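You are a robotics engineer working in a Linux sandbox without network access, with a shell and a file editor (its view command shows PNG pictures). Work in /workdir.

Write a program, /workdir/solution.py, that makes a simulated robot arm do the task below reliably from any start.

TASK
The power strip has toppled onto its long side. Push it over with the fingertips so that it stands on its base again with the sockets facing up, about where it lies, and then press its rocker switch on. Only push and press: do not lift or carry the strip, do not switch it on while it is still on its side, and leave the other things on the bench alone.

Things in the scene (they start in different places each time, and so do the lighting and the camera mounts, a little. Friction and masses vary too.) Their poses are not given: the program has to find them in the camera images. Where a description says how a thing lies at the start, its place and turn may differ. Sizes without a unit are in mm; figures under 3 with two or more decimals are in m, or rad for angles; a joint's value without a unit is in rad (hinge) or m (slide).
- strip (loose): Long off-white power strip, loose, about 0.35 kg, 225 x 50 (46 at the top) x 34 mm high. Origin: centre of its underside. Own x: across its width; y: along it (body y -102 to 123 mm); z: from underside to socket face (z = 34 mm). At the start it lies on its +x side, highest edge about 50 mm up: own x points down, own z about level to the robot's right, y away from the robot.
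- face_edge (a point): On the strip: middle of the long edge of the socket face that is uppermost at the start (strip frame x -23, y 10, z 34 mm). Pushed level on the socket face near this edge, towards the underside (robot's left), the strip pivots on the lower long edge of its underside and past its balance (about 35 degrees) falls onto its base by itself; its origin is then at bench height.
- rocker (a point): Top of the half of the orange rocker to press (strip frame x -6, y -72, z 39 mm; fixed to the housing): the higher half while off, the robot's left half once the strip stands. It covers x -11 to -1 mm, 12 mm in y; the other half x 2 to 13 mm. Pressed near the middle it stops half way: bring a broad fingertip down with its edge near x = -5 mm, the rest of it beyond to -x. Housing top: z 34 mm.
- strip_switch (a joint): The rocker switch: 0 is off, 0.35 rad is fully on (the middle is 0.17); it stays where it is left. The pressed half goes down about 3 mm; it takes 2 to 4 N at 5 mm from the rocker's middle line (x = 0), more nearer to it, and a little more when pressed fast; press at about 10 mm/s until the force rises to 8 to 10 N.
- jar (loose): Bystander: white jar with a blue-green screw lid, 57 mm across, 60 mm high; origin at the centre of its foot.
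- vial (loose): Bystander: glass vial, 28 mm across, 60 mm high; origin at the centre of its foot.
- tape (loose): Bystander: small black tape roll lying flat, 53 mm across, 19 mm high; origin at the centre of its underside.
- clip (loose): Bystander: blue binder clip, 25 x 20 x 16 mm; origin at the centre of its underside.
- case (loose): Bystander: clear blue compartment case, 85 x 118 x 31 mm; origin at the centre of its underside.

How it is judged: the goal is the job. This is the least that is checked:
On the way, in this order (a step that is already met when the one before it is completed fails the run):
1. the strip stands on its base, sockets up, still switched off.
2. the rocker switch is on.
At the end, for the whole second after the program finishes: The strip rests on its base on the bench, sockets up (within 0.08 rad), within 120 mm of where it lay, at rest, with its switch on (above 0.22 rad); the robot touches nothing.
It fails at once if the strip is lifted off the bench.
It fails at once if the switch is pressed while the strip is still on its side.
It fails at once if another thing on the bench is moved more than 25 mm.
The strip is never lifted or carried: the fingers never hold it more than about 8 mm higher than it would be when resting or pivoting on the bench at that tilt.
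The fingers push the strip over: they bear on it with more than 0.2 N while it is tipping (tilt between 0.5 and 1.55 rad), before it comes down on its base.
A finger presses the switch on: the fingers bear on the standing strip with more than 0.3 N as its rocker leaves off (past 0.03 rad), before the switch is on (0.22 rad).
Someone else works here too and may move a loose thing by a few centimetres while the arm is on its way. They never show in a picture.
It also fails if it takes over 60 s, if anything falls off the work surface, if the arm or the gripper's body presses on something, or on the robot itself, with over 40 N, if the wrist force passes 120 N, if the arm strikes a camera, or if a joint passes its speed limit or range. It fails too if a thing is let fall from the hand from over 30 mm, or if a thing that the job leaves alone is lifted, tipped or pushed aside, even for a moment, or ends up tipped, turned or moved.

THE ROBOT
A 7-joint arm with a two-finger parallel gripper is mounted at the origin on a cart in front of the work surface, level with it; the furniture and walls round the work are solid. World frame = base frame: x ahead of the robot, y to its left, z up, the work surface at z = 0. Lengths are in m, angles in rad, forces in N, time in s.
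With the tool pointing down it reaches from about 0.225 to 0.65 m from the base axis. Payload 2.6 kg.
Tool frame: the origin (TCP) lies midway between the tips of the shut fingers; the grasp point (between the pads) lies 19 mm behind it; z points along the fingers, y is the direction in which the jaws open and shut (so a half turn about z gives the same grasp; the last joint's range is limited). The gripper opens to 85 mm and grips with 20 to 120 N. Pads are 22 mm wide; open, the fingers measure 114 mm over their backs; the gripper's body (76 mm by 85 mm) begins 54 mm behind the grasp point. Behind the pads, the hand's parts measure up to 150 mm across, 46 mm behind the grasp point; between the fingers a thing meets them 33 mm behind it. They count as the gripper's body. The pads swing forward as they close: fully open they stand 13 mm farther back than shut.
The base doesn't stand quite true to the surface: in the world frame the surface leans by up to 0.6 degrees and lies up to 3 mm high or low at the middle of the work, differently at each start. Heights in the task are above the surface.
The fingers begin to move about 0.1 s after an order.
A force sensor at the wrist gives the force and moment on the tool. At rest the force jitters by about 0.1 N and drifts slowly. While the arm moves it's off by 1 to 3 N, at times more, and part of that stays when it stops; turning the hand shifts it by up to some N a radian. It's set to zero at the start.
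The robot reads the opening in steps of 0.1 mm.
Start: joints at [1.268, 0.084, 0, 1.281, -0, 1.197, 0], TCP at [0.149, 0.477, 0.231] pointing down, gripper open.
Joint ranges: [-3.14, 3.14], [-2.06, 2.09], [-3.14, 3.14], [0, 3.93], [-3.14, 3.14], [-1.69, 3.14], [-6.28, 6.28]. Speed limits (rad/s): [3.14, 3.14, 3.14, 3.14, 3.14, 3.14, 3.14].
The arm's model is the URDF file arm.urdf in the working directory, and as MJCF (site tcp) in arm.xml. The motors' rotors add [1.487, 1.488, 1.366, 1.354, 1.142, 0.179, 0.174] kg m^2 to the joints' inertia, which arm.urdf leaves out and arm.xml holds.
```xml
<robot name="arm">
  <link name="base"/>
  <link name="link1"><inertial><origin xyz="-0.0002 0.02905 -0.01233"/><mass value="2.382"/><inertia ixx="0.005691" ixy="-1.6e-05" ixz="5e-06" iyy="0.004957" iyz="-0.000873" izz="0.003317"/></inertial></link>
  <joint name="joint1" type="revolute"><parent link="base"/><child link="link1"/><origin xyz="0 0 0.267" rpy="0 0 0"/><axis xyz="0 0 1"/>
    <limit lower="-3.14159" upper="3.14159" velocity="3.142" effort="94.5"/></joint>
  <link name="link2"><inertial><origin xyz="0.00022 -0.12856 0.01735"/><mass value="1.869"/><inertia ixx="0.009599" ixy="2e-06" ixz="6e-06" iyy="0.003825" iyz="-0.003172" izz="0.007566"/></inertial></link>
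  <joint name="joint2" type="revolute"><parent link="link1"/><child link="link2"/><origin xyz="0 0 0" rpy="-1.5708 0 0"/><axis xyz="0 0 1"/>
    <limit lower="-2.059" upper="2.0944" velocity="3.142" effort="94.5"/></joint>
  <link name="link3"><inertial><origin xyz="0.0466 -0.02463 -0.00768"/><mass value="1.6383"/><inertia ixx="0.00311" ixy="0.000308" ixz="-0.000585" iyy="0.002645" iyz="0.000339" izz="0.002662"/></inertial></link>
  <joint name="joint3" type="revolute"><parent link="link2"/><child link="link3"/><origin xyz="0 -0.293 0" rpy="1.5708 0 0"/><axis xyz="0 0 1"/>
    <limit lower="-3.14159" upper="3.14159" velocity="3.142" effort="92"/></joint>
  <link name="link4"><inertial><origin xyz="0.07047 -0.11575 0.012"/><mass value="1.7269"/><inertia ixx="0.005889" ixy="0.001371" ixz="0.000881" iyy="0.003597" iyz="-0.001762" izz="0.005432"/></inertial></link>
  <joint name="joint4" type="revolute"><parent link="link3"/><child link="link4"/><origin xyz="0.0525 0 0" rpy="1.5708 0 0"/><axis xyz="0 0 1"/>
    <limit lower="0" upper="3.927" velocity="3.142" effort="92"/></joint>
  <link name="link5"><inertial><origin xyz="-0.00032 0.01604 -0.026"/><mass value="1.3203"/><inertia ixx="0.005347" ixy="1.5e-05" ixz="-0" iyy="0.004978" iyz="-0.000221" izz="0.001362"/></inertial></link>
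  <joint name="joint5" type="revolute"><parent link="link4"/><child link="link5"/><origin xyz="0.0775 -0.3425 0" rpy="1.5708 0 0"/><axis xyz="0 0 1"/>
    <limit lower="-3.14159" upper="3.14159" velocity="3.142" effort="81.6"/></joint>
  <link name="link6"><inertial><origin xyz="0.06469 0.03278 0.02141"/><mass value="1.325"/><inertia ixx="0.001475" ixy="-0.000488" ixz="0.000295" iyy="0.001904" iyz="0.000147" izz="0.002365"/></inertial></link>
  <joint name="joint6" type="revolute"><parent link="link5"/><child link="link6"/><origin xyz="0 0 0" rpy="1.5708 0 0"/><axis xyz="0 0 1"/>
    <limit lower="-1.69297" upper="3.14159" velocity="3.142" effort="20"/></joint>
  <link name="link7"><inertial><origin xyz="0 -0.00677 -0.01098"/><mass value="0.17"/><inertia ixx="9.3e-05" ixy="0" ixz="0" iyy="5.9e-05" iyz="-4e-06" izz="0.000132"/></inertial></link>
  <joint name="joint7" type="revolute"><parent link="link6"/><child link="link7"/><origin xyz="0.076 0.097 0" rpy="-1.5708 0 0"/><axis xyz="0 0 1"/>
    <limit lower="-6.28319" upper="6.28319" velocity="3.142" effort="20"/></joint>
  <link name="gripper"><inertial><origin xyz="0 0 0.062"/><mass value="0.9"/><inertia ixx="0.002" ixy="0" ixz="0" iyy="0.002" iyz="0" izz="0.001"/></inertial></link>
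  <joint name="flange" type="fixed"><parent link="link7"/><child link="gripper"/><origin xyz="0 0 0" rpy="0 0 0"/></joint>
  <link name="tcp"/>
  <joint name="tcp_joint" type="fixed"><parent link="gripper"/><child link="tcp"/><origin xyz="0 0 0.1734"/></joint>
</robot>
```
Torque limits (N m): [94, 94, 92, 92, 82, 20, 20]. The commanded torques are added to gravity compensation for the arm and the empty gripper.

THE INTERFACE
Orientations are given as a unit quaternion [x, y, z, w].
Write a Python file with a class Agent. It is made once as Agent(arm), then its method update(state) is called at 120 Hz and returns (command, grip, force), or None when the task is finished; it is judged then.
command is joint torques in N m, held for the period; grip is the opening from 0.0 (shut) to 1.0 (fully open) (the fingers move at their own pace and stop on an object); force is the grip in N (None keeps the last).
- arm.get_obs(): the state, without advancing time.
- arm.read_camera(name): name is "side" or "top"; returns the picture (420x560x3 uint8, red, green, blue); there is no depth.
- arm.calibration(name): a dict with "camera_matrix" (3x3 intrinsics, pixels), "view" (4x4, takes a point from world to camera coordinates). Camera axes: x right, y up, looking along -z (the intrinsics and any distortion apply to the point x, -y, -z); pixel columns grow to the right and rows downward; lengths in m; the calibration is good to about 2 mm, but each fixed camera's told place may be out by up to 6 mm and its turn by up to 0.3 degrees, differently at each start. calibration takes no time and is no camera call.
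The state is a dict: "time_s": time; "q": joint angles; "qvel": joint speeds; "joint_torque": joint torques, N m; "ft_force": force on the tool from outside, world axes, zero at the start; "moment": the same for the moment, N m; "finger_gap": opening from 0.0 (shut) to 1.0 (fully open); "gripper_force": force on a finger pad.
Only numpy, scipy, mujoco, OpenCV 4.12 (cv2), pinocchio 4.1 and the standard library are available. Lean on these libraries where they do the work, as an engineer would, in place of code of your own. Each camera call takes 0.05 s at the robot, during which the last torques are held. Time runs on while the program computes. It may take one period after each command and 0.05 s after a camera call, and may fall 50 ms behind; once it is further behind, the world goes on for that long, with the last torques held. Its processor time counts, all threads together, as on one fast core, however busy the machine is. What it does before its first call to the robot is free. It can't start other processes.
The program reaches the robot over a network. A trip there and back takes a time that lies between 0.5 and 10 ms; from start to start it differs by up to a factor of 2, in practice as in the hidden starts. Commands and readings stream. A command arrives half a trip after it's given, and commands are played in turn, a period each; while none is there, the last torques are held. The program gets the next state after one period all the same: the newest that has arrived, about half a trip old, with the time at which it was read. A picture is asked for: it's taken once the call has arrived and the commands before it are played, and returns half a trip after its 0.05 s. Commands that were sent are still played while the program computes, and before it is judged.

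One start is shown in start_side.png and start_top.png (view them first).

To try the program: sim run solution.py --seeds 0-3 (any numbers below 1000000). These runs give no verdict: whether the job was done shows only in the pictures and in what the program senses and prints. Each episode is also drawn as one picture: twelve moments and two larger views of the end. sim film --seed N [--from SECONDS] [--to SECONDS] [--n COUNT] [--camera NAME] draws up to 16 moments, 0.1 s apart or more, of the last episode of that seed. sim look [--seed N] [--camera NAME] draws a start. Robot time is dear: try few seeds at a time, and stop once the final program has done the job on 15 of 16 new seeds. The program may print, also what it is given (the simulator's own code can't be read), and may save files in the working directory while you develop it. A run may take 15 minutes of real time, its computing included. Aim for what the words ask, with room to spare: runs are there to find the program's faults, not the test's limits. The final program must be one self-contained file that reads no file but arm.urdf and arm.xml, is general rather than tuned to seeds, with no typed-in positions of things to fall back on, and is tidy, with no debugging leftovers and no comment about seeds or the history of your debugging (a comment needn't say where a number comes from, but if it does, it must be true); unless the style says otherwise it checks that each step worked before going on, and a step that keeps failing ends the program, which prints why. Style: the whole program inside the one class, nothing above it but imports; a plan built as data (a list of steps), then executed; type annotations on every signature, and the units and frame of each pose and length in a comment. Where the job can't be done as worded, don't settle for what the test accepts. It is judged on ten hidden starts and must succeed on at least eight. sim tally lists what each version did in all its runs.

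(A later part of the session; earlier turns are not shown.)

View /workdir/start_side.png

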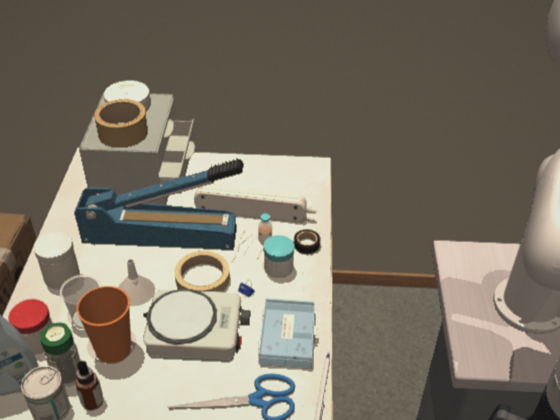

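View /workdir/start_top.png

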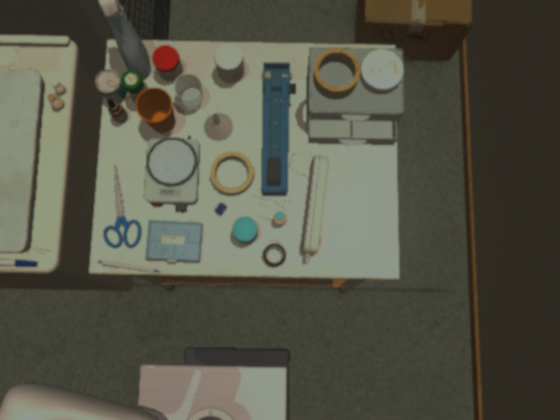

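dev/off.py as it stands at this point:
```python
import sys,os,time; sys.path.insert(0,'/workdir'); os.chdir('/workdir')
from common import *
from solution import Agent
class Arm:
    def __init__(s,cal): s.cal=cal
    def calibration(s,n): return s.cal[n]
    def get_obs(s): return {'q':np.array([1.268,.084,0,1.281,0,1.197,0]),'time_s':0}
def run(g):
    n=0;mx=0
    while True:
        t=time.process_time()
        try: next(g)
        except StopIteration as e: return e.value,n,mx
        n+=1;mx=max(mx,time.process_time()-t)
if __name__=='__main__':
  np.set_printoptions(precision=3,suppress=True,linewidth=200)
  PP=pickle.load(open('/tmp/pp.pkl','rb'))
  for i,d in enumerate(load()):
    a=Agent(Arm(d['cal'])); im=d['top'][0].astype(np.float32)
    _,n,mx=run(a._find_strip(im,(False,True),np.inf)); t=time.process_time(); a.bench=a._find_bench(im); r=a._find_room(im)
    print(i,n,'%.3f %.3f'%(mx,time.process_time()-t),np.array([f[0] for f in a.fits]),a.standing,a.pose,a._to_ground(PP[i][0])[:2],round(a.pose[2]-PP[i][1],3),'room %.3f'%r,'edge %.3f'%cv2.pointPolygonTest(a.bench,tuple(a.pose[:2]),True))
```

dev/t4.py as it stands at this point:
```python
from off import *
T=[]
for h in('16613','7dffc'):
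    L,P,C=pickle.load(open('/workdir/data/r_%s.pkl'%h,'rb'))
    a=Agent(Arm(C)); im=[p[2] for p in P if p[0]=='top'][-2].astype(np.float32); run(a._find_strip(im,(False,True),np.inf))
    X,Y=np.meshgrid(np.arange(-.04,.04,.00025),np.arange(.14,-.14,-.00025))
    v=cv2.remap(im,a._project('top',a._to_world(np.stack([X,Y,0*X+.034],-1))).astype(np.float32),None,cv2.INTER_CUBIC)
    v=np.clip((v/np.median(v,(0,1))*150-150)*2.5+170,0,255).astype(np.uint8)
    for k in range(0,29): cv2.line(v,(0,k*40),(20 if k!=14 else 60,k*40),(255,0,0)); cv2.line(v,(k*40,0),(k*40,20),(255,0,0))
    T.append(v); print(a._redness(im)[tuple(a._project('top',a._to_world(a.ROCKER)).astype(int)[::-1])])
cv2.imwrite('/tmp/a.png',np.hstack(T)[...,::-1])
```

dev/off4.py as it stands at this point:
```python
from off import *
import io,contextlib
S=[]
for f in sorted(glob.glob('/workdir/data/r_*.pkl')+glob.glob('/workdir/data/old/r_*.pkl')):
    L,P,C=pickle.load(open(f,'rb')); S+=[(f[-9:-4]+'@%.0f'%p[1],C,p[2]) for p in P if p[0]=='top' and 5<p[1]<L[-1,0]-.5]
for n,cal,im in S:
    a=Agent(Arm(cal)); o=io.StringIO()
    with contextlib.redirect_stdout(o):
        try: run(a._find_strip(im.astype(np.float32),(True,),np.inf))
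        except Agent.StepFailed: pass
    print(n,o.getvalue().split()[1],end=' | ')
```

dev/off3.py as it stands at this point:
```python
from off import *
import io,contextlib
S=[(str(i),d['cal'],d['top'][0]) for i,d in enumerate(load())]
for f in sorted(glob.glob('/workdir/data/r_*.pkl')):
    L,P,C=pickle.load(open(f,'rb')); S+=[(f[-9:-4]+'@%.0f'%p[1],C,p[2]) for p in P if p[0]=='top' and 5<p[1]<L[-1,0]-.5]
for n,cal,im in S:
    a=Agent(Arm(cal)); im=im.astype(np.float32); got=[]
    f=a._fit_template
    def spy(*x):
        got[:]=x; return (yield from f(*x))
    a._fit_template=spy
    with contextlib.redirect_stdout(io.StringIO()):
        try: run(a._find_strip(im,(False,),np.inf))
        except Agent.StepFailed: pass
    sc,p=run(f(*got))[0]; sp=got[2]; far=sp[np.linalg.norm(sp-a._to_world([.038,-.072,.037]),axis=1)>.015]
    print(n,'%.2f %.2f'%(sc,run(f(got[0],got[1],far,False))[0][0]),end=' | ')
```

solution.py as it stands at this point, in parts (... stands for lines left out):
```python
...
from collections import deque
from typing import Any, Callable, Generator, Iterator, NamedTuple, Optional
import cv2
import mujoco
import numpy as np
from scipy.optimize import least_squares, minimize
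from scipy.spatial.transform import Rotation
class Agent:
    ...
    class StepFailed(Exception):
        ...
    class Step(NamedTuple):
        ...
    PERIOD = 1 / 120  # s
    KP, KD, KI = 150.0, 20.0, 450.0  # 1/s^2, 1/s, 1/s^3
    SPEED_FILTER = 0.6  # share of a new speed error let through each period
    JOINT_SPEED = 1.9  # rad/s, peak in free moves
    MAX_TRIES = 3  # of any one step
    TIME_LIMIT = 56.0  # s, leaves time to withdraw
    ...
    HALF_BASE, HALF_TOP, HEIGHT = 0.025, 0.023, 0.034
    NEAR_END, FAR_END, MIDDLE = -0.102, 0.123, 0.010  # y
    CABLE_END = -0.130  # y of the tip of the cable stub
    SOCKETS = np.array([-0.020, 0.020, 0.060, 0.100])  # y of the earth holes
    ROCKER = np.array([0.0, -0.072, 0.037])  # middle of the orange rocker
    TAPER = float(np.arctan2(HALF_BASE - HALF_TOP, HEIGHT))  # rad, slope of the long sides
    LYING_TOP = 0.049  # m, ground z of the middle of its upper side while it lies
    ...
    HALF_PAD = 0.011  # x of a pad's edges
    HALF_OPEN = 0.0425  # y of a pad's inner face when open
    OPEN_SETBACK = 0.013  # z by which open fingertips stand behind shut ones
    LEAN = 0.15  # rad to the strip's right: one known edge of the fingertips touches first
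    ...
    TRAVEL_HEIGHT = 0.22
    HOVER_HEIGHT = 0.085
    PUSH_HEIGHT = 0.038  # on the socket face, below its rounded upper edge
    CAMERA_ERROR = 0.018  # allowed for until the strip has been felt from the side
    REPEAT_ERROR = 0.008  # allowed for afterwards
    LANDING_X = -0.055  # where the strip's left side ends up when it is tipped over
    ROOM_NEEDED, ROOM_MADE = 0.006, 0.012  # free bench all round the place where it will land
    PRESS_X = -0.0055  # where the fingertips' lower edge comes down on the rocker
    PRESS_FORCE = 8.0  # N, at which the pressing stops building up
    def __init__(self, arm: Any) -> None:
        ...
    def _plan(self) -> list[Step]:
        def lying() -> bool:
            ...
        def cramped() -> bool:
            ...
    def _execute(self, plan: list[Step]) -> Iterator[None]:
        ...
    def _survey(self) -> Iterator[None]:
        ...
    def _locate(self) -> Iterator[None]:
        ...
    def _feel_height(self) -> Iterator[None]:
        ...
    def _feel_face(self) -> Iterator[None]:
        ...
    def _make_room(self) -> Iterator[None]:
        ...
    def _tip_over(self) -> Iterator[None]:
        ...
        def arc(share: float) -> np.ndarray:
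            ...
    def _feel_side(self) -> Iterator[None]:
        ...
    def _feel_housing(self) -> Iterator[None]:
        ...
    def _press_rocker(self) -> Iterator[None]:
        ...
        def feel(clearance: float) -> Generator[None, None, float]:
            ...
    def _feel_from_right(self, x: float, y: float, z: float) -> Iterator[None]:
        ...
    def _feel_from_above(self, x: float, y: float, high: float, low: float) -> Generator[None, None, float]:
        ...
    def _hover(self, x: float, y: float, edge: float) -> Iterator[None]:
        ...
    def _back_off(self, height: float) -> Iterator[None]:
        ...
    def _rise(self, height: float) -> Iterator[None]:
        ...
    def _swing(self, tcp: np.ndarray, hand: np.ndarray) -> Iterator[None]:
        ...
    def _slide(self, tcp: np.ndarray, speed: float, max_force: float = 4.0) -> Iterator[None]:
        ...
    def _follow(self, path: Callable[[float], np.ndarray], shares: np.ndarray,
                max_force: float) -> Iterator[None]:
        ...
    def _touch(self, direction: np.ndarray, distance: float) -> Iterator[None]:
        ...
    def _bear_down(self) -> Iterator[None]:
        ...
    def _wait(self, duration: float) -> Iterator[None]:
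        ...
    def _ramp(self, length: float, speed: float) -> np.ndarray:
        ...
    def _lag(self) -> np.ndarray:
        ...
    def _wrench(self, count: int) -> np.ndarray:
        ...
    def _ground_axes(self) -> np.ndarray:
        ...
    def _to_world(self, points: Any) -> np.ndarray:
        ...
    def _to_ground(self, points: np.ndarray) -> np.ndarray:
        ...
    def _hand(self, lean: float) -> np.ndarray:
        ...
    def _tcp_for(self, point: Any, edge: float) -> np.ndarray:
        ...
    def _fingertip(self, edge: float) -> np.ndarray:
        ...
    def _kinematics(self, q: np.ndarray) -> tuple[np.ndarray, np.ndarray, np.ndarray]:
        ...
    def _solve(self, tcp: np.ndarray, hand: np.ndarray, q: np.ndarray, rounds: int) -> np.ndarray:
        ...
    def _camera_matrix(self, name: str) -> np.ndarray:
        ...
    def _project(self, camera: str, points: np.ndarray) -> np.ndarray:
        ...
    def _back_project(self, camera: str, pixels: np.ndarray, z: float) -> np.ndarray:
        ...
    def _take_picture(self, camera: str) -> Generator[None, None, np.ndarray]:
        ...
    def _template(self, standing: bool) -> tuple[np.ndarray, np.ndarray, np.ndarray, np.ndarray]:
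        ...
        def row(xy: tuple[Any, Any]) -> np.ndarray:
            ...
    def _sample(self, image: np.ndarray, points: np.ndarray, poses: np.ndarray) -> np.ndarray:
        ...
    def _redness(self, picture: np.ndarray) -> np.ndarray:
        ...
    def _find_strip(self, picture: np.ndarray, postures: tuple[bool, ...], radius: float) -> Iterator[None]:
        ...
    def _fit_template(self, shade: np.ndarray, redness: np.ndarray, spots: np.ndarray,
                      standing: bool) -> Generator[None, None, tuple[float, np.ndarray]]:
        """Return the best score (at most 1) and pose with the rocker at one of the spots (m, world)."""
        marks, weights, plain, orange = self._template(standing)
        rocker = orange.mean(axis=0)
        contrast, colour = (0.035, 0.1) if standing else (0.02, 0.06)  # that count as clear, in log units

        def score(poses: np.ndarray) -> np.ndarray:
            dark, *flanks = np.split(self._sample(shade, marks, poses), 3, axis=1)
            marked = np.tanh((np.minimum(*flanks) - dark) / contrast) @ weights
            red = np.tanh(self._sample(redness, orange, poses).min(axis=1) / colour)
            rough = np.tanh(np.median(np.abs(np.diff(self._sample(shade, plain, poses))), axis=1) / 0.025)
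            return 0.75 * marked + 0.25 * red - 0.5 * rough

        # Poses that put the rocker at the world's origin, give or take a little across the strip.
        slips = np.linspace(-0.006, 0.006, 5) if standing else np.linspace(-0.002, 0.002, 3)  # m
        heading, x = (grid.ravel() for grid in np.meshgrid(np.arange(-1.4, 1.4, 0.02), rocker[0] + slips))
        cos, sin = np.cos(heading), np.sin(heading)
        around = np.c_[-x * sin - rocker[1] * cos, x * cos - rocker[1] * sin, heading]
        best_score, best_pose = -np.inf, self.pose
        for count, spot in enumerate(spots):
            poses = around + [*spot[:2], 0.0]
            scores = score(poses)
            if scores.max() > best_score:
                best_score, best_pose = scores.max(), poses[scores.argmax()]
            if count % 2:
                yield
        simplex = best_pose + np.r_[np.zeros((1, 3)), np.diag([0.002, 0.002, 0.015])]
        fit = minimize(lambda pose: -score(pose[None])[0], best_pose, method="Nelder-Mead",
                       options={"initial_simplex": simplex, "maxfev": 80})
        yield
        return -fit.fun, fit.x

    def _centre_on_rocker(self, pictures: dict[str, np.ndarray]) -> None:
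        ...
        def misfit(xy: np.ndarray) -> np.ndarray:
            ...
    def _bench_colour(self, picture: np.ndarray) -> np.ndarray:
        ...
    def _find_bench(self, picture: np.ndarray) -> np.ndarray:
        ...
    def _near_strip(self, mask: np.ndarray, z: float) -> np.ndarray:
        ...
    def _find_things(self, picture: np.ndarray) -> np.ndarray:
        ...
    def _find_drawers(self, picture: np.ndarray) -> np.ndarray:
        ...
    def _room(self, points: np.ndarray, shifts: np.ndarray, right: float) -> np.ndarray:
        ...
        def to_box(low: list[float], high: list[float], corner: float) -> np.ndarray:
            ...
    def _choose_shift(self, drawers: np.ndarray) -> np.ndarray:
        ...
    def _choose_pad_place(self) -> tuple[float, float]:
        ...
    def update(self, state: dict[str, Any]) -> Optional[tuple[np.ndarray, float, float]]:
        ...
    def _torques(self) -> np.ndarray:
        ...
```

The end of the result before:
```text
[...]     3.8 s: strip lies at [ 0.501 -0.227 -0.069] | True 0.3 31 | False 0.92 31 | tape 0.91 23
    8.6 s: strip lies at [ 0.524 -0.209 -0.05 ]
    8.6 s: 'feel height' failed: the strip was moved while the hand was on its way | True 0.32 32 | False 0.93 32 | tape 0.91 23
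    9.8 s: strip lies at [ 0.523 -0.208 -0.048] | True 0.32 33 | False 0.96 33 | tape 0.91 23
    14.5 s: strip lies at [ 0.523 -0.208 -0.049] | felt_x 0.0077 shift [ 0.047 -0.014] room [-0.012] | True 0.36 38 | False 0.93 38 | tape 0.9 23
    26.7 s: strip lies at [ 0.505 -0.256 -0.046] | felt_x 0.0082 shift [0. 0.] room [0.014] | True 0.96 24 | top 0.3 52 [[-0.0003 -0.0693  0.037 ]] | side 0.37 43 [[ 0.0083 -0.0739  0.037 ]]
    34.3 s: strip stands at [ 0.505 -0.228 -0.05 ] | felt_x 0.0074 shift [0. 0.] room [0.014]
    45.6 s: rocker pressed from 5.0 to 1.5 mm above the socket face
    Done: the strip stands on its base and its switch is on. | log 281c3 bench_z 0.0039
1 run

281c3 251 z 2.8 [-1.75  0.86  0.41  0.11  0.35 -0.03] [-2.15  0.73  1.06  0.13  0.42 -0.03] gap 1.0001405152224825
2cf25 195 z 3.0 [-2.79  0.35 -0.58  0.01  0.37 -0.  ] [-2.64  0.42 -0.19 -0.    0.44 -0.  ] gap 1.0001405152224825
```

```bash
cd /workdir/dev; cat > t4.py <<'E'
from off import *
T=[]
for h,i in(('r_2e267',-2),('r_2e267',-1),('old/r_e8dd1',-1),('r_e9b5d',-1)):
    L,P,C=pickle.load(open('/workdir/data/%s.pkl'%h,'rb'))
    a=Agent(Arm(C)); im=[p[2] for p in P if p[0]=='top'][i].astype(np.float32)
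    f=a._fit_template
    def spy(*x):
        r=yield from f(*x); print(r); return 1,r[1]
    a._fit_template=spy
    run(a._find_strip(im,(True,),9))
    m,w,pl,o=a._template(True); sh=np.log(im[...,1:].mean(2)+8); v=a._sample(sh,m,a.pose[None]).reshape(3,-1); print((v[1:].min(0)-v[0]).round(2),a._sample(a._redness(im),o,a.pose[None]),np.median(abs(np.diff(a._sample(sh,pl,a.pose[None])))))
    X,Y=np.meshgrid(np.arange(-.04,.04,.0003),np.arange(.14,-.14,-.0003))
    v=cv2.remap(im,a._project('top',a._to_world(np.stack([X,Y,0*X+.034],-1))).astype(np.float32),None,cv2.INTER_CUBIC)
    T.append(np.clip(v/np.median(v,(0,1))*150,0,255).astype(np.uint8))
cv2.imwrite('/tmp/a.png',np.hstack(T)[...,::-1])
E
python t4.py
```

View /tmp/a.png

```text
(np.float64(0.6930214930325747), array([ 0.49145095, -0.22204585, -0.31610334]))
True 1.0 116
[ 0.23  0.23  0.27  0.18  0.08  0.1  -0.02  0.12  0.09  0.09  0.08 -0.15] [[0.32678604 0.26337385]] 0.0070466995
(np.float64(0.8337359335273504), array([ 0.49199259, -0.22061169, -0.30603203]))
True 1.0 119
[ 0.27  0.24  0.2   0.13  0.13  0.13  0.03  0.06  0.13  0.1  -0.21  0.1 ] [[0.33034325 0.29646832]] 0.0028119087
(np.float64(0.8344633146189153), array([ 0.46423446, -0.2364109 , -0.70877804]))
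True 1.0 105
[ 0.21  0.26  0.22  0.22  0.09  0.13  0.13  0.09 -0.01  0.14  0.15  0.09] [[0.25985387 0.22855057]] 0.0050702095
(np.float64(0.9530436182394624), array([ 0.48559138, -0.29946109,  0.3675065 ]))
True 1.0 175
[0.24 0.24 0.28 0.24 0.13 0.13 0.13 0.14 0.13 0.14 0.15 0.16] [[0.2709203  0.27072337]] 0.002225399
```

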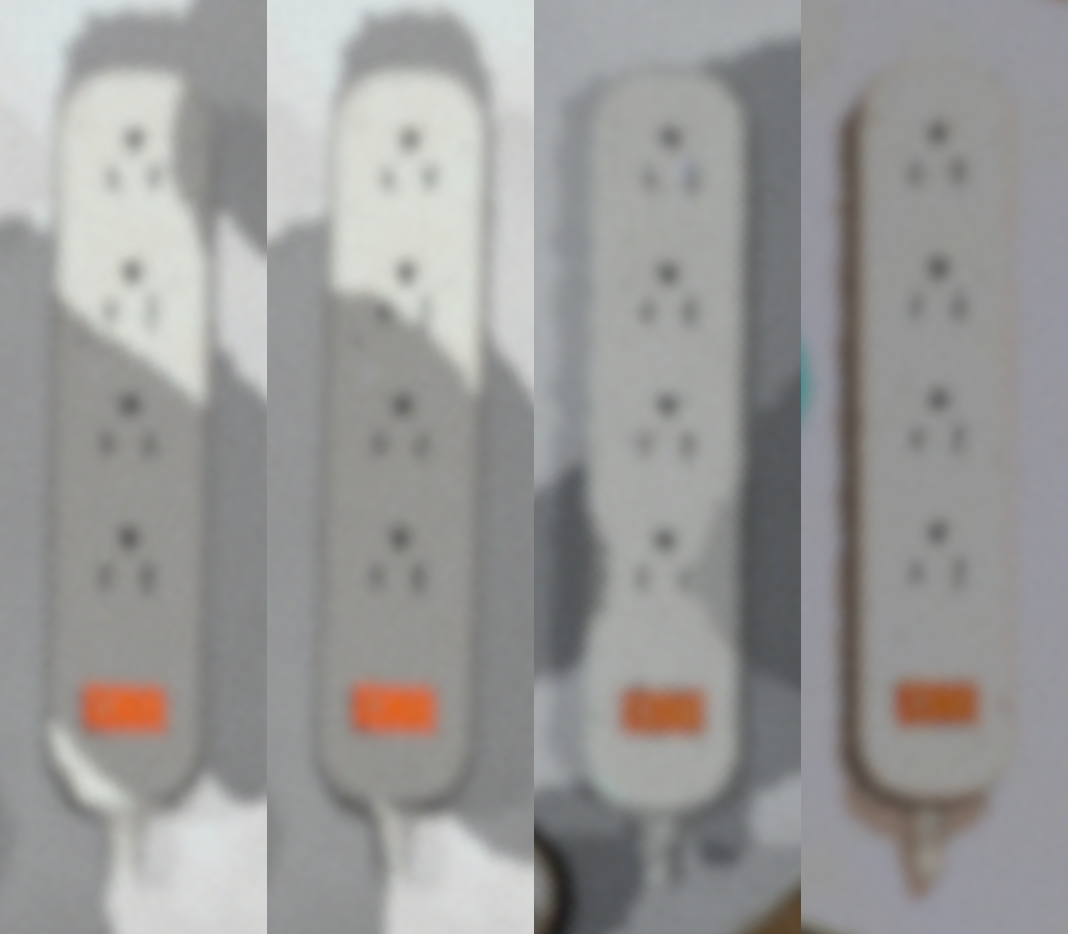

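```bash
cd /workdir; python - <<'E'
s=open('solution.py').read()
s=s.replace("(0.035, 0.1) if standing","(0.075, 0.15) if standing").replace("np.tanh((np.minimum(*flanks) - dark) / contrast) @ weights","np.tanh(np.maximum(np.minimum(*flanks) - dark, 0.0) / contrast) @ weights")
open('solution.py','w').write(s)
E
cd dev; python off4.py; echo; echo; python off3.py; cd ..; cat solution.py
```

```text
16613@9 0.57 | 16613@17 0.92 | 2e4f0@8 0.52 | 2e4f0@20 0.55 | 2e4f0@28 0.91 | 3df0b@8 0.55 | 3df0b@20 0.57 | 3df0b@27 0.89 | 7dffc@10 0.57 | 7dffc@24 0.55 | 7dffc@33 0.92 | d3a37@8 0.47 | d3a37@16 0.89 | e8dd1@8 0.54 | e8dd1@21 0.54 | e8dd1@29 0.8 | 04c50@8 0.55 | 04c50@20 0.52 | 04c50@27 0.91 | 281c3@8 0.56 | 281c3@9 0.54 | 281c3@14 0.58 | 281c3@26 0.57 | 281c3@34 0.9 | 2cf25@9 0.48 | 2cf25@22 0.49 | 2cf25@29 0.87 | 2e267@8 0.6 | 2e267@21 0.61 | 2e267@28 0.76 | 2e267@29 0.77 | 47c39@9 0.54 | 47c39@21 0.56 | 47c39@29 0.94 | 98650@9 0.54 | 98650@20 0.54 | 98650@27 0.91 | d23e2@8 0.54 | d23e2@16 0.9 | e9b5d@9 0.6 | e9b5d@21 0.62 | e9b5d@29 0.92 | 

0 0.89 0.47 | 1 0.94 0.54 | 2 0.90 0.60 | 3 0.92 0.53 | 4 0.96 0.70 | 5 0.92 0.58 | 6 0.89 0.53 | 7 0.94 0.69 | 8 0.82 0.49 | 9 0.92 0.50 | 10 0.88 0.46 | 11 0.85 0.47 | 12 0.81 0.53 | 13 0.94 0.48 | 14 0.68 0.45 | 15 0.95 0.64 | 16 0.92 0.64 | 17 0.86 0.46 | 18 0.85 0.49 | 19 0.90 0.51 | 20 0.84 0.48 | 21 0.92 0.55 | 22 0.93 0.48 | 23 0.89 0.51 | 04c50@8 0.86 0.47 | 04c50@20 0.83 0.45 | 04c50@27 0.63 0.51 | 281c3@8 0.92 0.56 | 281c3@9 0.93 0.57 | 281c3@14 0.96 0.57 | 281c3@26 0.93 0.50 | 281c3@34 0.63 0.48 | 2cf25@9 0.96 0.71 | 2cf25@22 0.96 0.73 | 2cf25@29 0.53 0.48 | 2e267@8 0.83 0.58 | 2e267@21 0.89 0.59 | 2e267@28 0.58 0.54 | 2e267@29 0.59 0.48 | 47c39@9 0.90 0.51 | 47c39@21 0.88 0.51 | 47c39@29 0.51 0.48 | 98650@9 0.94 0.53 | 98650@20 0.94 0.56 | 98650@27 0.62 0.51 | d23e2@8 0.93 0.48 | d23e2@16 0.60 0.48 | e9b5d@9 0.81 0.47 | e9b5d@21 0.83 0.47 | e9b5d@29 0.45 0.45 | """Push a toppled power strip back onto its base, then press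 its rocker switch on."""
from collections import deque
from typing import Any, Callable, Generator, Iterator, NamedTuple, Optional

import cv2
import mujoco
import numpy as np
from scipy.optimize import least_squares, minimize
from scipy.spatial.transform import Rotation


class Agent:
    """Finds the strip in the pictures, measures it by touch, and works through a plan.

    Units are m, rad, N and s throughout. Frames:
      world   the robot's base: x ahead, y left, z up.
      strip   the strip's own: x across it, y along it, z from underside to socket face.
      ground  level, on the bench under the strip: x to the strip's right, y along it, z up.
              Its origin is at strip y = 0, under the lower edge of the underside while the
              strip lies, and under the middle of the underside once it stands.
      tool    origin between the shut fingertips, z along the fingers, y across the jaws.
    A "pose" is the ground frame in the world: [x m, y m, heading of its y axis rad].
    """

    class StepFailed(Exception):
        """A step did not do its work; the message says why."""

    class Step(NamedTuple):
        name: str
        action: Callable[[], Iterator[None]]  # yields once per control period
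        retry_from: str  # the step to go back to if this one fails
        needed: Callable[[], bool] = lambda: True

    # Control. The gains are per unit of inertia, low enough not to excite the arm's 30 Hz mode.
    PERIOD = 1 / 120  # s
    KP, KD, KI = 150.0, 20.0, 450.0  # 1/s^2, 1/s, 1/s^3
    SPEED_FILTER = 0.6  # share of a new speed error let through each period
    JOINT_SPEED = 1.9  # rad/s, peak in free moves
    MAX_TRIES = 3  # of any one step
    TIME_LIMIT = 56.0  # s, leaves time to withdraw

    # The strip; m in the strip frame.
    HALF_BASE, HALF_TOP, HEIGHT = 0.025, 0.023, 0.034
    NEAR_END, FAR_END, MIDDLE = -0.102, 0.123, 0.010  # y
    CABLE_END = -0.130  # y of the tip of the cable stub
    SOCKETS = np.array([-0.020, 0.020, 0.060, 0.100])  # y of the earth holes
    ROCKER = np.array([0.0, -0.072, 0.037])  # middle of the orange rocker
    TAPER = float(np.arctan2(HALF_BASE - HALF_TOP, HEIGHT))  # rad, slope of the long sides

    LYING_TOP = 0.049  # m, ground z of the middle of its upper side while it lies

    # The hand; m in the tool frame.
    HALF_PAD = 0.011  # x of a pad's edges
    HALF_OPEN = 0.0425  # y of a pad's inner face when open
    OPEN_SETBACK = 0.013  # z by which open fingertips stand behind shut ones
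    LEAN = 0.15  # rad to the strip's right: one known edge of the fingertips touches first

    # Heights and distances; m in the ground frame.
    TRAVEL_HEIGHT = 0.22
    HOVER_HEIGHT = 0.085
    PUSH_HEIGHT = 0.038  # on the socket face, below its rounded upper edge
    CAMERA_ERROR = 0.018  # allowed for until the strip has been felt from the side
    REPEAT_ERROR = 0.008  # allowed for afterwards
    LANDING_X = -0.055  # where the strip's left side ends up when it is tipped over
    ROOM_NEEDED, ROOM_MADE = 0.006, 0.012  # free bench all round the place where it will land
    PRESS_X = -0.0055  # where the fingertips' lower edge comes down on the rocker
    PRESS_FORCE = 8.0  # N, at which the pressing stops building up

    def __init__(self, arm: Any) -> None:
        cv2.setNumThreads(1)
        self.model = mujoco.MjModel.from_xml_path("arm.xml")
        self.data = mujoco.MjData(self.model)
        self.arm = arm
        self.cameras = {name: self._camera_matrix(name) for name in ("top", "side")}

        self.state = arm.get_obs()
        self.q_goal = self.state["q"].copy()  # rad, where the steps want the joints next
        self.q_ref, self.v_ref = self.q_goal.copy(), np.zeros(7)  # rad, rad/s
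        self.speed_error, self.integral = np.zeros(7), np.zeros(7)  # rad/s, rad/s^2
        self.wrenches: deque[np.ndarray] = deque(maxlen=24)  # N and N m, world, latest readings
        self.push_force = np.zeros(3)  # N, world, fed forward while pressing
        self.coasting = False  # gravity compensation only, safe to hold during a picture
        self.grip = 0.0
        self.aside = 0.5  # rad about the base, how far right of the strip the arm waits for a picture

        self.pose = np.zeros(3)  # of the strip as last seen
        self.standing = False
        self.bench = np.empty((0, 2), np.float32)  # m, world x y, outline of the bench
        self.bench_z = 0.0  # m, world, height of the bench under the strip
        self.height_known = False
        self.things = np.empty((0, 2))  # m, ground x y, points on the strip's neighbours
        self.shift = np.zeros(2)  # m, ground x y, slide that the strip needs before it is tipped
        self.has_slid = False
        self.housing_z = self.HEIGHT  # m, ground, height felt of the standing strip's socket face
        self.felt_x = 0.0  # m, ground x, where the strip was felt less where it was seen
        self.leeway = self.CAMERA_ERROR  # m, ground x, how far felt_x may be out
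        self.rocker_top = 0.0  # m above the socket face, highest that the rocker has been felt
        self.runner = self._execute(self._plan())

    # ------------------------------------------------------------------ plan

    def _plan(self) -> list[Step]:
        def lying() -> bool:
            return not self.standing

        def cramped() -> bool:
            return lying() and bool(self.shift.any())

        return [
            self.Step("survey", self._survey, "survey"),
            self.Step("locate", self._locate, "locate"),
            self.Step("feel height", self._feel_height, "locate", lambda: lying() and not self.height_known),
            self.Step("feel for sliding", self._feel_face, "locate", cramped),
            self.Step("make room", self._make_room, "locate", cramped),
            self.Step("feel for tipping", self._feel_face, "locate", lying),
            self.Step("tip over", self._tip_over, "locate", lying),
            self.Step("feel side", self._feel_side, "locate"),
            self.Step("feel housing", self._feel_housing, "locate"),
            self.Step("press rocker", self._press_rocker, "locate"),
        ]

    def _execute(self, plan: list[Step]) -> Iterator[None]:
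        names = [step.name for step in plan]
        failures = dict.fromkeys(names, 0)
        index = 0
        while index < len(plan):
            step = plan[index]
            try:
                if step.needed():
                    for _ in step.action():
                        yield
                        if self.state["time_s"] > self.TIME_LIMIT:
                            raise self.StepFailed("out of time")
                index += 1
            except self.StepFailed as reason:
                print(f"{self.state['time_s']:.1f} s: '{step.name}' failed: {reason}")
                self.push_force, self.coasting = np.zeros(3), False
                failures[step.name] += 1
                if failures[step.name] >= self.MAX_TRIES or self.state["time_s"] > self.TIME_LIMIT:
                    print(f"Giving up at '{step.name}': {reason}")
                    break
                index = names.index(step.retry_from)
        else:
            print("Done: the strip stands on its base and its switch is on.")
        yield from self._rise(self.HOVER_HEIGHT)
        yield from self._wait(0.4)
        self.coasting = True
        yield

    # ----------------------------------------------------------------- steps

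    def _survey(self) -> Iterator[None]:
        """From the start, with the arm out of the picture, find the strip and the bench."""
        picture = yield from self._take_picture("top")
        yield from self._find_strip(picture, (False,), np.inf)
        self.bench = self._find_bench(picture)

    def _locate(self) -> Iterator[None]:
        """Swing the arm out of the top camera's way and find the strip and its neighbours."""
        yield from self._rise(self.HOVER_HEIGHT + 0.02)
        self.grip = 0.0
        azimuth = np.arctan2(self.pose[1], self.pose[0]) - self.aside  # rad, world
        tcp = np.array([0.45 * np.cos(azimuth), 0.45 * np.sin(azimuth), self.TRAVEL_HEIGHT])  # m, world
        yield from self._swing(tcp, self._hand(self.LEAN))
        picture = yield from self._take_picture("top")
        yield from self._find_strip(picture, (True, False), 0.15)
        if self.standing:
            self._centre_on_rocker({"top": picture, "side": (yield from self._take_picture("side"))})
        else:
            self.things = self._find_things(picture)
            self.shift = self._choose_shift(self._find_drawers(picture))
        print(f"{self.state['time_s']:.1f} s: strip {'stands' if self.standing else 'lies'}"
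              f" at {self.pose.round(3)}")

    def _feel_height(self) -> Iterator[None]:
        """Touch the lying strip from above to learn the height of the bench."""
        x, top = self.HEIGHT / 2, self.LYING_TOP  # m, ground
        yield from self._hover(x, self.MIDDLE, self.HALF_PAD)
        felt = yield from self._feel_from_above(x, self.MIDDLE, top + 0.009, top - 0.011)  # m, ground
        touched = self._to_world([x, self.MIDDLE, felt])  # m, world
        yield from self._locate()
        if abs(self._to_ground(touched)[0] - x) > 0.007:
            raise self.StepFailed("the strip was moved while the hand was on its way")
        self.bench_z, self.height_known = touched[2] - top, True

    def _feel_face(self) -> Iterator[None]:
        """Bring the fingertips onto the socket face of the lying strip, near its upper edge."""
        face_x = self.HEIGHT + self.PUSH_HEIGHT * np.tan(self.TAPER)  # m, ground
        yield from self._feel_from_right(face_x, self.MIDDLE, self.PUSH_HEIGHT)

    def _make_room(self) -> Iterator[None]:
        """Slide the lying strip to its right, so that it will fall clear of its neighbours.

        The open jaws go down astride it and only the left pad bears, low on the underside.
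        """
        y, z = self._choose_pad_place()  # m, ground
        gap = 0.005  # m, between pad and strip on the way down and up
        right, up = self._ground_axes()[:, 0], np.array([0.0, 0.0, 1.0])  # world
        start = self._to_world([self.felt_x - gap + self.HALF_OPEN, y, z - self.OPEN_SETBACK])  # m, world
        stroke = self._ground_axes()[:, :2] @ self.shift * (1 + (gap + 0.002) / self.shift[0])  # m, world

        yield from self._back_off(self.HOVER_HEIGHT)
        self.grip = 1.0
        hand = self._hand(0.0) @ Rotation.from_euler("z", -np.pi / 2).as_matrix()
        yield from self._swing(start + (self.HOVER_HEIGHT - z) * up, hand)
        if self.state["finger_gap"] < 0.97:
            raise self.StepFailed("the jaws did not open")
        yield from self._slide(start, 0.07)
        self.has_slid = True
        stuck = False
        for _ in self._slide(start + stroke, 0.03, np.inf):
            yield
            lag = self._lag()
            stuck = -lag @ up > 0.0025 or lag @ right > 0.012  # the strip rolls or will not move
            if stuck:
                self.integral = np.zeros(7)
                break
        else:
            yield from self._wait(0.2)
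        clear = self._kinematics(self.state["q"])[0] - gap * right  # m, world
        yield from self._slide(clear, 0.06, np.inf)
        yield from self._wait(0.4 if stuck else 0.0)
        if stuck:
            raise self.StepFailed("the strip will not slide")
        yield from self._locate()
        if not self.standing and self.shift.any():
            raise self.StepFailed("there is still too little room for the strip to land")

    def _tip_over(self) -> Iterator[None]:
        """Carry the point of contact round the strip's lower edge.

        Past its balance the strip falls by itself; the fingertips follow most of the way down
        all the same, so that it cannot stay leaning.
        """
        x, _, z = self._fingertip(-self.HALF_PAD) - [self.felt_x, 0.0, 0.0]  # m, ground
        radius, start, turn = np.hypot(x, z), np.arctan2(z, x), 1.4  # m, rad, rad
        tcp = self._kinematics(self.q_goal)[0]

        def arc(share: float) -> np.ndarray:
            """TCP, m, world. The arc widens a little, so that friction never holds the face down."""
            angle, reach = start + turn * share, radius + 0.003 * share
            return tcp + self._ground_axes() @ [reach * np.cos(angle) - x, 0.0, reach * np.sin(angle) - z]

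        yield from self._follow(arc, self._ramp(turn * radius, 0.035), 12.0)
        yield from self._locate()
        if not self.standing:
            raise self.StepFailed("the strip still lies on its side")

    def _feel_side(self) -> Iterator[None]:
        """Touch the standing strip's right side, abreast of the rocker."""
        height = 0.020  # m, ground
        side_x = self.HALF_BASE - height * np.tan(self.TAPER)  # m, ground
        yield from self._feel_from_right(side_x, self.ROCKER[1], height)

    def _feel_housing(self) -> Iterator[None]:
        """Touch the socket face next to the rocker, to measure the rocker's height against it."""
        x, y = self.felt_x + self.PRESS_X, self.ROCKER[1] + 0.028  # m, ground
        yield from self._back_off(0.048)
        yield from self._slide(self._tcp_for([x, y, 0.046], self.HALF_PAD), 0.1)
        self.housing_z = yield from self._feel_from_above(x, y, self.HEIGHT + 0.005, self.HEIGHT - 0.007)
< truncated lines 263-499 >
... - 0.005), far, far, 0.5)]

        def row(xy: tuple[Any, Any]) -> np.ndarray:
            return np.stack(np.broadcast_arrays(*xy, z), axis=-1)

        rows = [np.array([row(xy) for xy in mark[:3]]) for mark in marks]
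        weights = np.concatenate([np.full(r.shape[1], mark[3] / r.shape[1]) for r, mark in zip(rows, marks)])
        return np.concatenate(rows, axis=1), weights / weights.sum(), row(plain), orange

    def _sample(self, image: np.ndarray, points: np.ndarray, poses: np.ndarray) -> np.ndarray:
        """Values [pose, point] of a top picture at points (m, ground), for each of many poses."""
        x, y, z = points.reshape(-1, 3).T.astype(np.float32)
        poses = poses.astype(np.float32)
        cos, sin = np.cos(poses[:, 2:]), np.sin(poses[:, 2:])
        world = np.stack(np.broadcast_arrays(poses[:, :1] + x * sin + y * cos,
                                             poses[:, 1:2] - x * cos + y * sin,
                                             z + np.float32(self.bench_z)), axis=-1)
        return cv2.remap(image, self._project("top", world), None, cv2.INTER_LINEAR)

    def _redness(self, picture: np.ndarray) -> np.ndarray:
        """How much redder each pixel is than its surroundings."""
        red = np.log(picture[..., 0] + 8) - np.log(picture[..., 1] + 8)
        return cv2.GaussianBlur(red, (0, 0), 1.0) - cv2.GaussianBlur(red, (0, 0), 4.0)

    def _find_strip(self, picture: np.ndarray, postures: tuple[bool, ...], radius: float) -> Iterator[None]:
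        """Find the strip in a top picture by trying each reddish spot as its rocker.

        postures lists the values of "standing" to try; radius (m, world) is how far the rocker
        may be from where it was last seen.
        """
        redness = self._redness(picture)
        shade = np.log(picture[..., 1:].mean(axis=2) + 8)  # the strip's rims show least in red
        bright = cv2.blur(picture[..., 0], (5, 5)) > 0.4 * np.percentile(picture[..., 0], 90)
        peaks = (redness == cv2.dilate(redness, np.ones((7, 7)))) & (redness > 0.03) & bright
        spots = self._back_project("top", np.argwhere(peaks)[:, ::-1], self.ROCKER[2])  # m, world
        spots = spots[(spots[:, 0] > 0.2) & (np.hypot(spots[:, 0], spots[:, 1]) < 0.68)  # in reach
                      & (np.linalg.norm(spots - self._to_world(self.ROCKER), axis=1) < radius)]
        for standing in postures:
            score, pose = yield from self._fit_template(shade, redness, spots, standing)
            print(standing, round(float(score),2), len(spots))
            if score > (0.72 if standing else 0.5):
                self.pose, self.standing = pose, standing
                return
        self.aside = min(self.aside + 0.25, 0.95)  # the arm's shadow may be to blame
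        raise self.StepFailed("the strip is not to be seen lying or standing")

    def _fit_template(self, shade: np.ndarray, redness: np.ndarray, spots: np.ndarray,
                      standing: bool) -> Generator[None, None, tuple[float, np.ndarray]]:
        """Return the best score (at most 1) and pose with the rocker at one of the spots (m, world)."""
        marks, weights, plain, orange = self._template(standing)
        rocker = orange.mean(axis=0)
        contrast, colour = (0.075, 0.15) if standing else (0.02, 0.06)  # that count as clear, in log units

        def score(poses: np.ndarray) -> np.ndarray:
            dark, *flanks = np.split(self._sample(shade, marks, poses), 3, axis=1)
            marked = np.tanh(np.maximum(np.minimum(*flanks) - dark, 0.0) / contrast) @ weights
            red = np.tanh(self._sample(redness, orange, poses).min(axis=1) / colour)
            rough = np.tanh(np.median(np.abs(np.diff(self._sample(shade, plain, poses))), axis=1) / 0.025)
            return 0.75 * marked + 0.25 * red - 0.5 * rough

        # Poses that put the rocker at the world's origin, give or take a little across the strip.
        slips = np.linspace(-0.006, 0.006, 5) if standing else np.linspace(-0.002, 0.002, 3)  # m
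        heading, x = (grid.ravel() for grid in np.meshgrid(np.arange(-1.4, 1.4, 0.02), rocker[0] + slips))
        cos, sin = np.cos(heading), np.sin(heading)
        around = np.c_[-x * sin - rocker[1] * cos, x * cos - rocker[1] * sin, heading]
        best_score, best_pose = -np.inf, self.pose
        for count, spot in enumerate(spots):
            poses = around + [*spot[:2], 0.0]
            scores = score(poses)
            if scores.max() > best_score:
                best_score, best_pose = scores.max(), poses[scores.argmax()]
            if count % 2:
                yield
        simplex = best_pose + np.r_[np.zeros((1, 3)), np.diag([0.002, 0.002, 0.015])]
        fit = minimize(lambda pose: -score(pose[None])[0], best_pose, method="Nelder-Mead",
                       options={"initial_simplex": simplex, "maxfev": 80})
        yield
        return -fit.fun, fit.x

    def _centre_on_rocker(self, pictures: dict[str, np.ndarray]) -> None:
        """Shift the standing strip's pose lengthwise to where the cameras agree that the rocker
        is; this evens out their errors in the one direction that is not measured by touch."""
        expected = self._to_world(self.ROCKER)
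        seen = {}  # pixels
        for camera, picture in pictures.items():
            redness = self._redness(picture)
            rows, columns = np.indices(redness.shape)
            column, row = self._project(camera, expected)
            redness[np.hypot(rows - row, columns - column) > 15] = 0.0
            if redness.max() > 0.12:
                labels = cv2.connectedComponents((redness > 0.4 * redness.max()).astype(np.uint8))[1]
                blob = labels == labels.flat[redness.argmax()]
                seen[camera] = np.array([columns[blob].mean(), rows[blob].mean()])
                print(camera, round(float(redness.max()),2), blob.sum(), self._to_ground(self._back_project(camera, seen[camera][None], self.ROCKER[2])).round(4))
        if "top" not in seen:
            raise self.StepFailed("the rocker is not to be seen")

        def misfit(xy: np.ndarray) -> np.ndarray:
            point = np.r_[xy, expected[2]]  # m, world
            return np.concatenate([self._project(camera, point) - pixel for camera, pixel in seen.items()])

        rocker = np.r_[least_squares(misfit, expected[:2]).x, expected[2]]  # m, world
        self.pose[:2] = self._to_world([0.0, self._to_ground(rocker)[1] - self.ROCKER[1], 0.0])[:2]

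    def _bench_colour(self, picture: np.ndarray) -> np.ndarray:
        """Red, green and blue of the lit bench round the strip."""
        column, row = self._project("top", self._to_world([0.0, 0.0, 0.0])).astype(int)
        near = picture[max(row - 60, 0):row + 60, max(column - 60, 0):column + 60].reshape(-1, 3)
        return np.median(near[near.sum(axis=1) > np.percentile(near.sum(axis=1), 60)], axis=0)

    def _find_bench(self, picture: np.ndarray) -> np.ndarray:
        """Outline (m, world x y) of the bright surface that the strip lies on."""
        bright = ((picture / self._bench_colour(picture)).mean(axis=2) > 0.7).astype(np.uint8)
        hulls = [cv2.convexHull(contour)[:, 0] for contour in
                 cv2.findContours(bright, cv2.RETR_EXTERNAL, cv2.CHAIN_APPROX_SIMPLE)[0]]
        pixel = tuple(self._project("top", self._to_world([0.0, 0.0, 0.0])))
        hull = max(hulls, key=lambda hull: cv2.pointPolygonTest(hull, pixel, True))
        return self._back_project("top", hull, 0.0)[:, :2].astype(np.float32)

    def _near_strip(self, mask: np.ndarray, z: float) -> np.ndarray:
        """Points (m, ground x y) near the strip for a top-picture mask seen at height z (m, ground)."""
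        points = self._to_ground(self._back_project("top", np.argwhere(mask)[:, ::-1], z))[:, :2]
        return points[(np.abs(points[:, 0]) < 0.13) & (np.abs(points[:, 1]) < 0.18)]

    def _find_things(self, picture: np.ndarray) -> np.ndarray:
        """Points (m, ground x y) on the strip's neighbours.

        Unlike shadows they are all blue or blue-green, but for the tape, which is a black ring.
        """
        red, green, blue = np.moveaxis((picture + 1) / self._bench_colour(picture), 2, 0)
        coloured = np.maximum(green, blue) > 1.3 * red
        lids = coloured & (green > 0.9 * blue) & (green > 0.45)  # of the jar and the vial
        lids = cv2.dilate(lids.astype(np.uint8), np.ones((3, 3))) > 0  # the vial is wider than its lid
        points = [self._near_strip(lids, 0.06), self._near_strip(coloured & ~lids, 0.02)]

        tape_radius, tape_height = 0.0265, 0.015  # m
        ends = self._project("top", self._to_world([[0.0, 0.0, tape_height], [tape_radius, 0.0, tape_height]]))
        radius = np.linalg.norm(ends[1] - ends[0])  # pixels
        offsets = np.arange(-15, 16)
        ring = -np.exp(-((np.hypot(*np.meshgrid(offsets, offsets)) - 0.87 * radius) / 2.0) ** 2)
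        match = cv2.matchTemplate(np.log(green), ring.astype(np.float32), cv2.TM_CCOEFF_NORMED)
        print("tape", round(float(match.max()),2), (match>0.55).sum())
        peaks = (match > 0.55) & (match == cv2.dilate(match, np.ones((9, 9))))
        angles = np.linspace(0.0, 2 * np.pi, 40)
        for centre in self._near_strip(np.pad(peaks, offsets[-1]), tape_height):
            points.append(centre + tape_radius * np.c_[np.cos(angles), np.sin(angles)])
        return np.concatenate(points)

    def _find_drawers(self, picture: np.ndarray) -> np.ndarray:
        """Points (m, ground x y) on drawer fronts beyond the strip's far end.

        A front shows as a dark bar across the picture, broken by its pale, jutting pull tab.
        """
        grey = (picture / self._bench_colour(picture)).mean(axis=2).astype(np.float32)
        bars = ((grey < 0.75 * cv2.morphologyEx(grey, cv2.MORPH_CLOSE, np.ones((13, 1)))) & (grey < 0.62))
        bars = cv2.morphologyEx(bars.astype(np.uint8), cv2.MORPH_OPEN, np.ones((1, 15)))
        bars = cv2.morphologyEx(bars, cv2.MORPH_CLOSE, np.ones((1, 45)))
        points = self._near_strip(cv2.dilate(bars, np.ones((5, 1))), 0.045)
        return points[(points[:, 1] > self.FAR_END) | ((points[:, 1] > 0.08) & (points[:, 0] < -0.02))]

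    # ---------------------------------------------------------- making room

    def _room(self, points: np.ndarray, shifts: np.ndarray, right: float) -> np.ndarray:
        """For each shift (m, ground x y) of the strip, the least distance (m) from any of the points
        (m, ground x y) to the bench it covers between its landing place and ground x = right (m)."""
        offsets = points[None] - shifts[:, None]

        def to_box(low: list[float], high: list[float], corner: float) -> np.ndarray:
            """Distances (m) to a box (m, ground x y) whose corners have a radius (m)."""
            nearest = np.clip(offsets, np.add(low, corner), np.subtract(high, corner))
            return np.linalg.norm(offsets - nearest, axis=2) - corner

        body = to_box([self.LANDING_X, self.NEAR_END], [right, self.FAR_END], 0.012)
        cable = to_box([self.LANDING_X + 0.02, self.CABLE_END], [right - 0.012, self.NEAR_END], 0.003)
        return np.minimum(body, cable).min(axis=1, initial=np.inf)

    def _choose_shift(self, drawers: np.ndarray) -> np.ndarray:
        """The shortest slide (m, ground x y) after which the strip can land clear; zero if it can now.

        Loose things must be cleared. Drawers (m, ground x y) cannot be upset by a graze, so they
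        get one slide at most, and only if there is bench enough for it.
        """
        slants = (0.0, -0.3, 0.3, -0.55)  # lengthwise per sideways, within the pad's friction
        shifts = np.array([[dx, dx * slant] for dx in np.arange(0.008, 0.075, 0.003) for slant in slants])
        middles = self._to_world(np.c_[shifts + [self.HEIGHT / 2, self.MIDDLE], np.zeros(len(shifts))])
        shifts = shifts[[cv2.pointPolygonTest(self.bench, (x, y), True) > 0.04 for x, y, _ in middles]]
        choices = [self.things] if self.has_slid else [np.r_[self.things, drawers], self.things]
        for points in choices:
            points = np.unique(points.round(3) // 0.003, axis=0) * 0.003 + 0.0015  # thinned out
            if self._room(points, np.zeros((1, 2)), 0.0)[0] >= self.ROOM_NEEDED:
                return np.zeros(2)
            clear = shifts[self._room(points, shifts, self.HEIGHT) >= self.ROOM_MADE]
            if len(clear):
                return clear[np.abs(clear).sum(axis=1).argmin()]
        raise self.StepFailed("there is no free bench for the strip to land on")

    def _choose_pad_place(self) -> tuple[float, float]:
        """Where (m, ground y and z) the left pad's tip is to bear on the strip's underside.

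        Near the middle the strip does not turn, and low down it does not roll; but next to a
        neighbour the pad must stay high enough for the knuckle above it to pass over the top.
        """
        tight, ample = 0.024, 0.038  # m, gaps that take the finger alone and the knuckle too
        offsets = np.linspace(-0.05, 0.05, 21)  # m
        places = self.MIDDLE - self.HEIGHT / 2 * self.shift[1] / self.shift[0] + offsets
        x, y = self.things[self.things[:, 0] < 0.0].T
        gaps = np.array([np.min(-x[np.abs(y - place) < 2 * self.HALF_PAD], initial=ample) for place in places])
        if gaps.max() < tight:
            raise self.StepFailed("a neighbour is too close to get a finger in between")
        best = np.where(gaps >= tight, gaps - 0.5 * np.abs(offsets), -np.inf).argmax()
        return places[best], np.interp(gaps[best], [tight, ample], [0.023, 0.015])

    # --------------------------------------------------------------- control

    def update(self, state: dict[str, Any]) -> Optional[tuple[np.ndarray, float, float]]:
        self.state = state
        self.wrenches.append(np.r_[state["ft_force"], state["moment"]])
        try:
            next(self.runner)
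        except StopIteration:
            return None
        return self._torques(), self.grip, 20.0

    def _torques(self) -> np.ndarray:
        """Computed-torque control (N m) towards the goal set by the running step."""
        speed = (self.q_goal - self.q_ref) / self.PERIOD
        acceleration = np.clip((speed - self.v_ref) / self.PERIOD, -8.0, 8.0)
        error = self.q_ref - self.state["q"]
        self.speed_error += self.SPEED_FILTER * (self.v_ref - self.state["qvel"] - self.speed_error)
        self.q_ref, self.v_ref = self.q_goal.copy(), speed
        if self.coasting:
            return np.zeros(7)
        if not self.push_force.any():
            self.integral += self.KI * error * self.PERIOD
        jacobian = self._kinematics(self.state["q"])[2]
        inertia = np.zeros((7, 7))
        mujoco.mj_forward(self.model, self.data)
        mujoco.mj_fullM(self.model, self.data, inertia)
        wanted = acceleration + self.KP * error + self.KD * self.speed_error + self.integral
        return inertia @ wanted + jacobian[:3].T @ self.push_force
```

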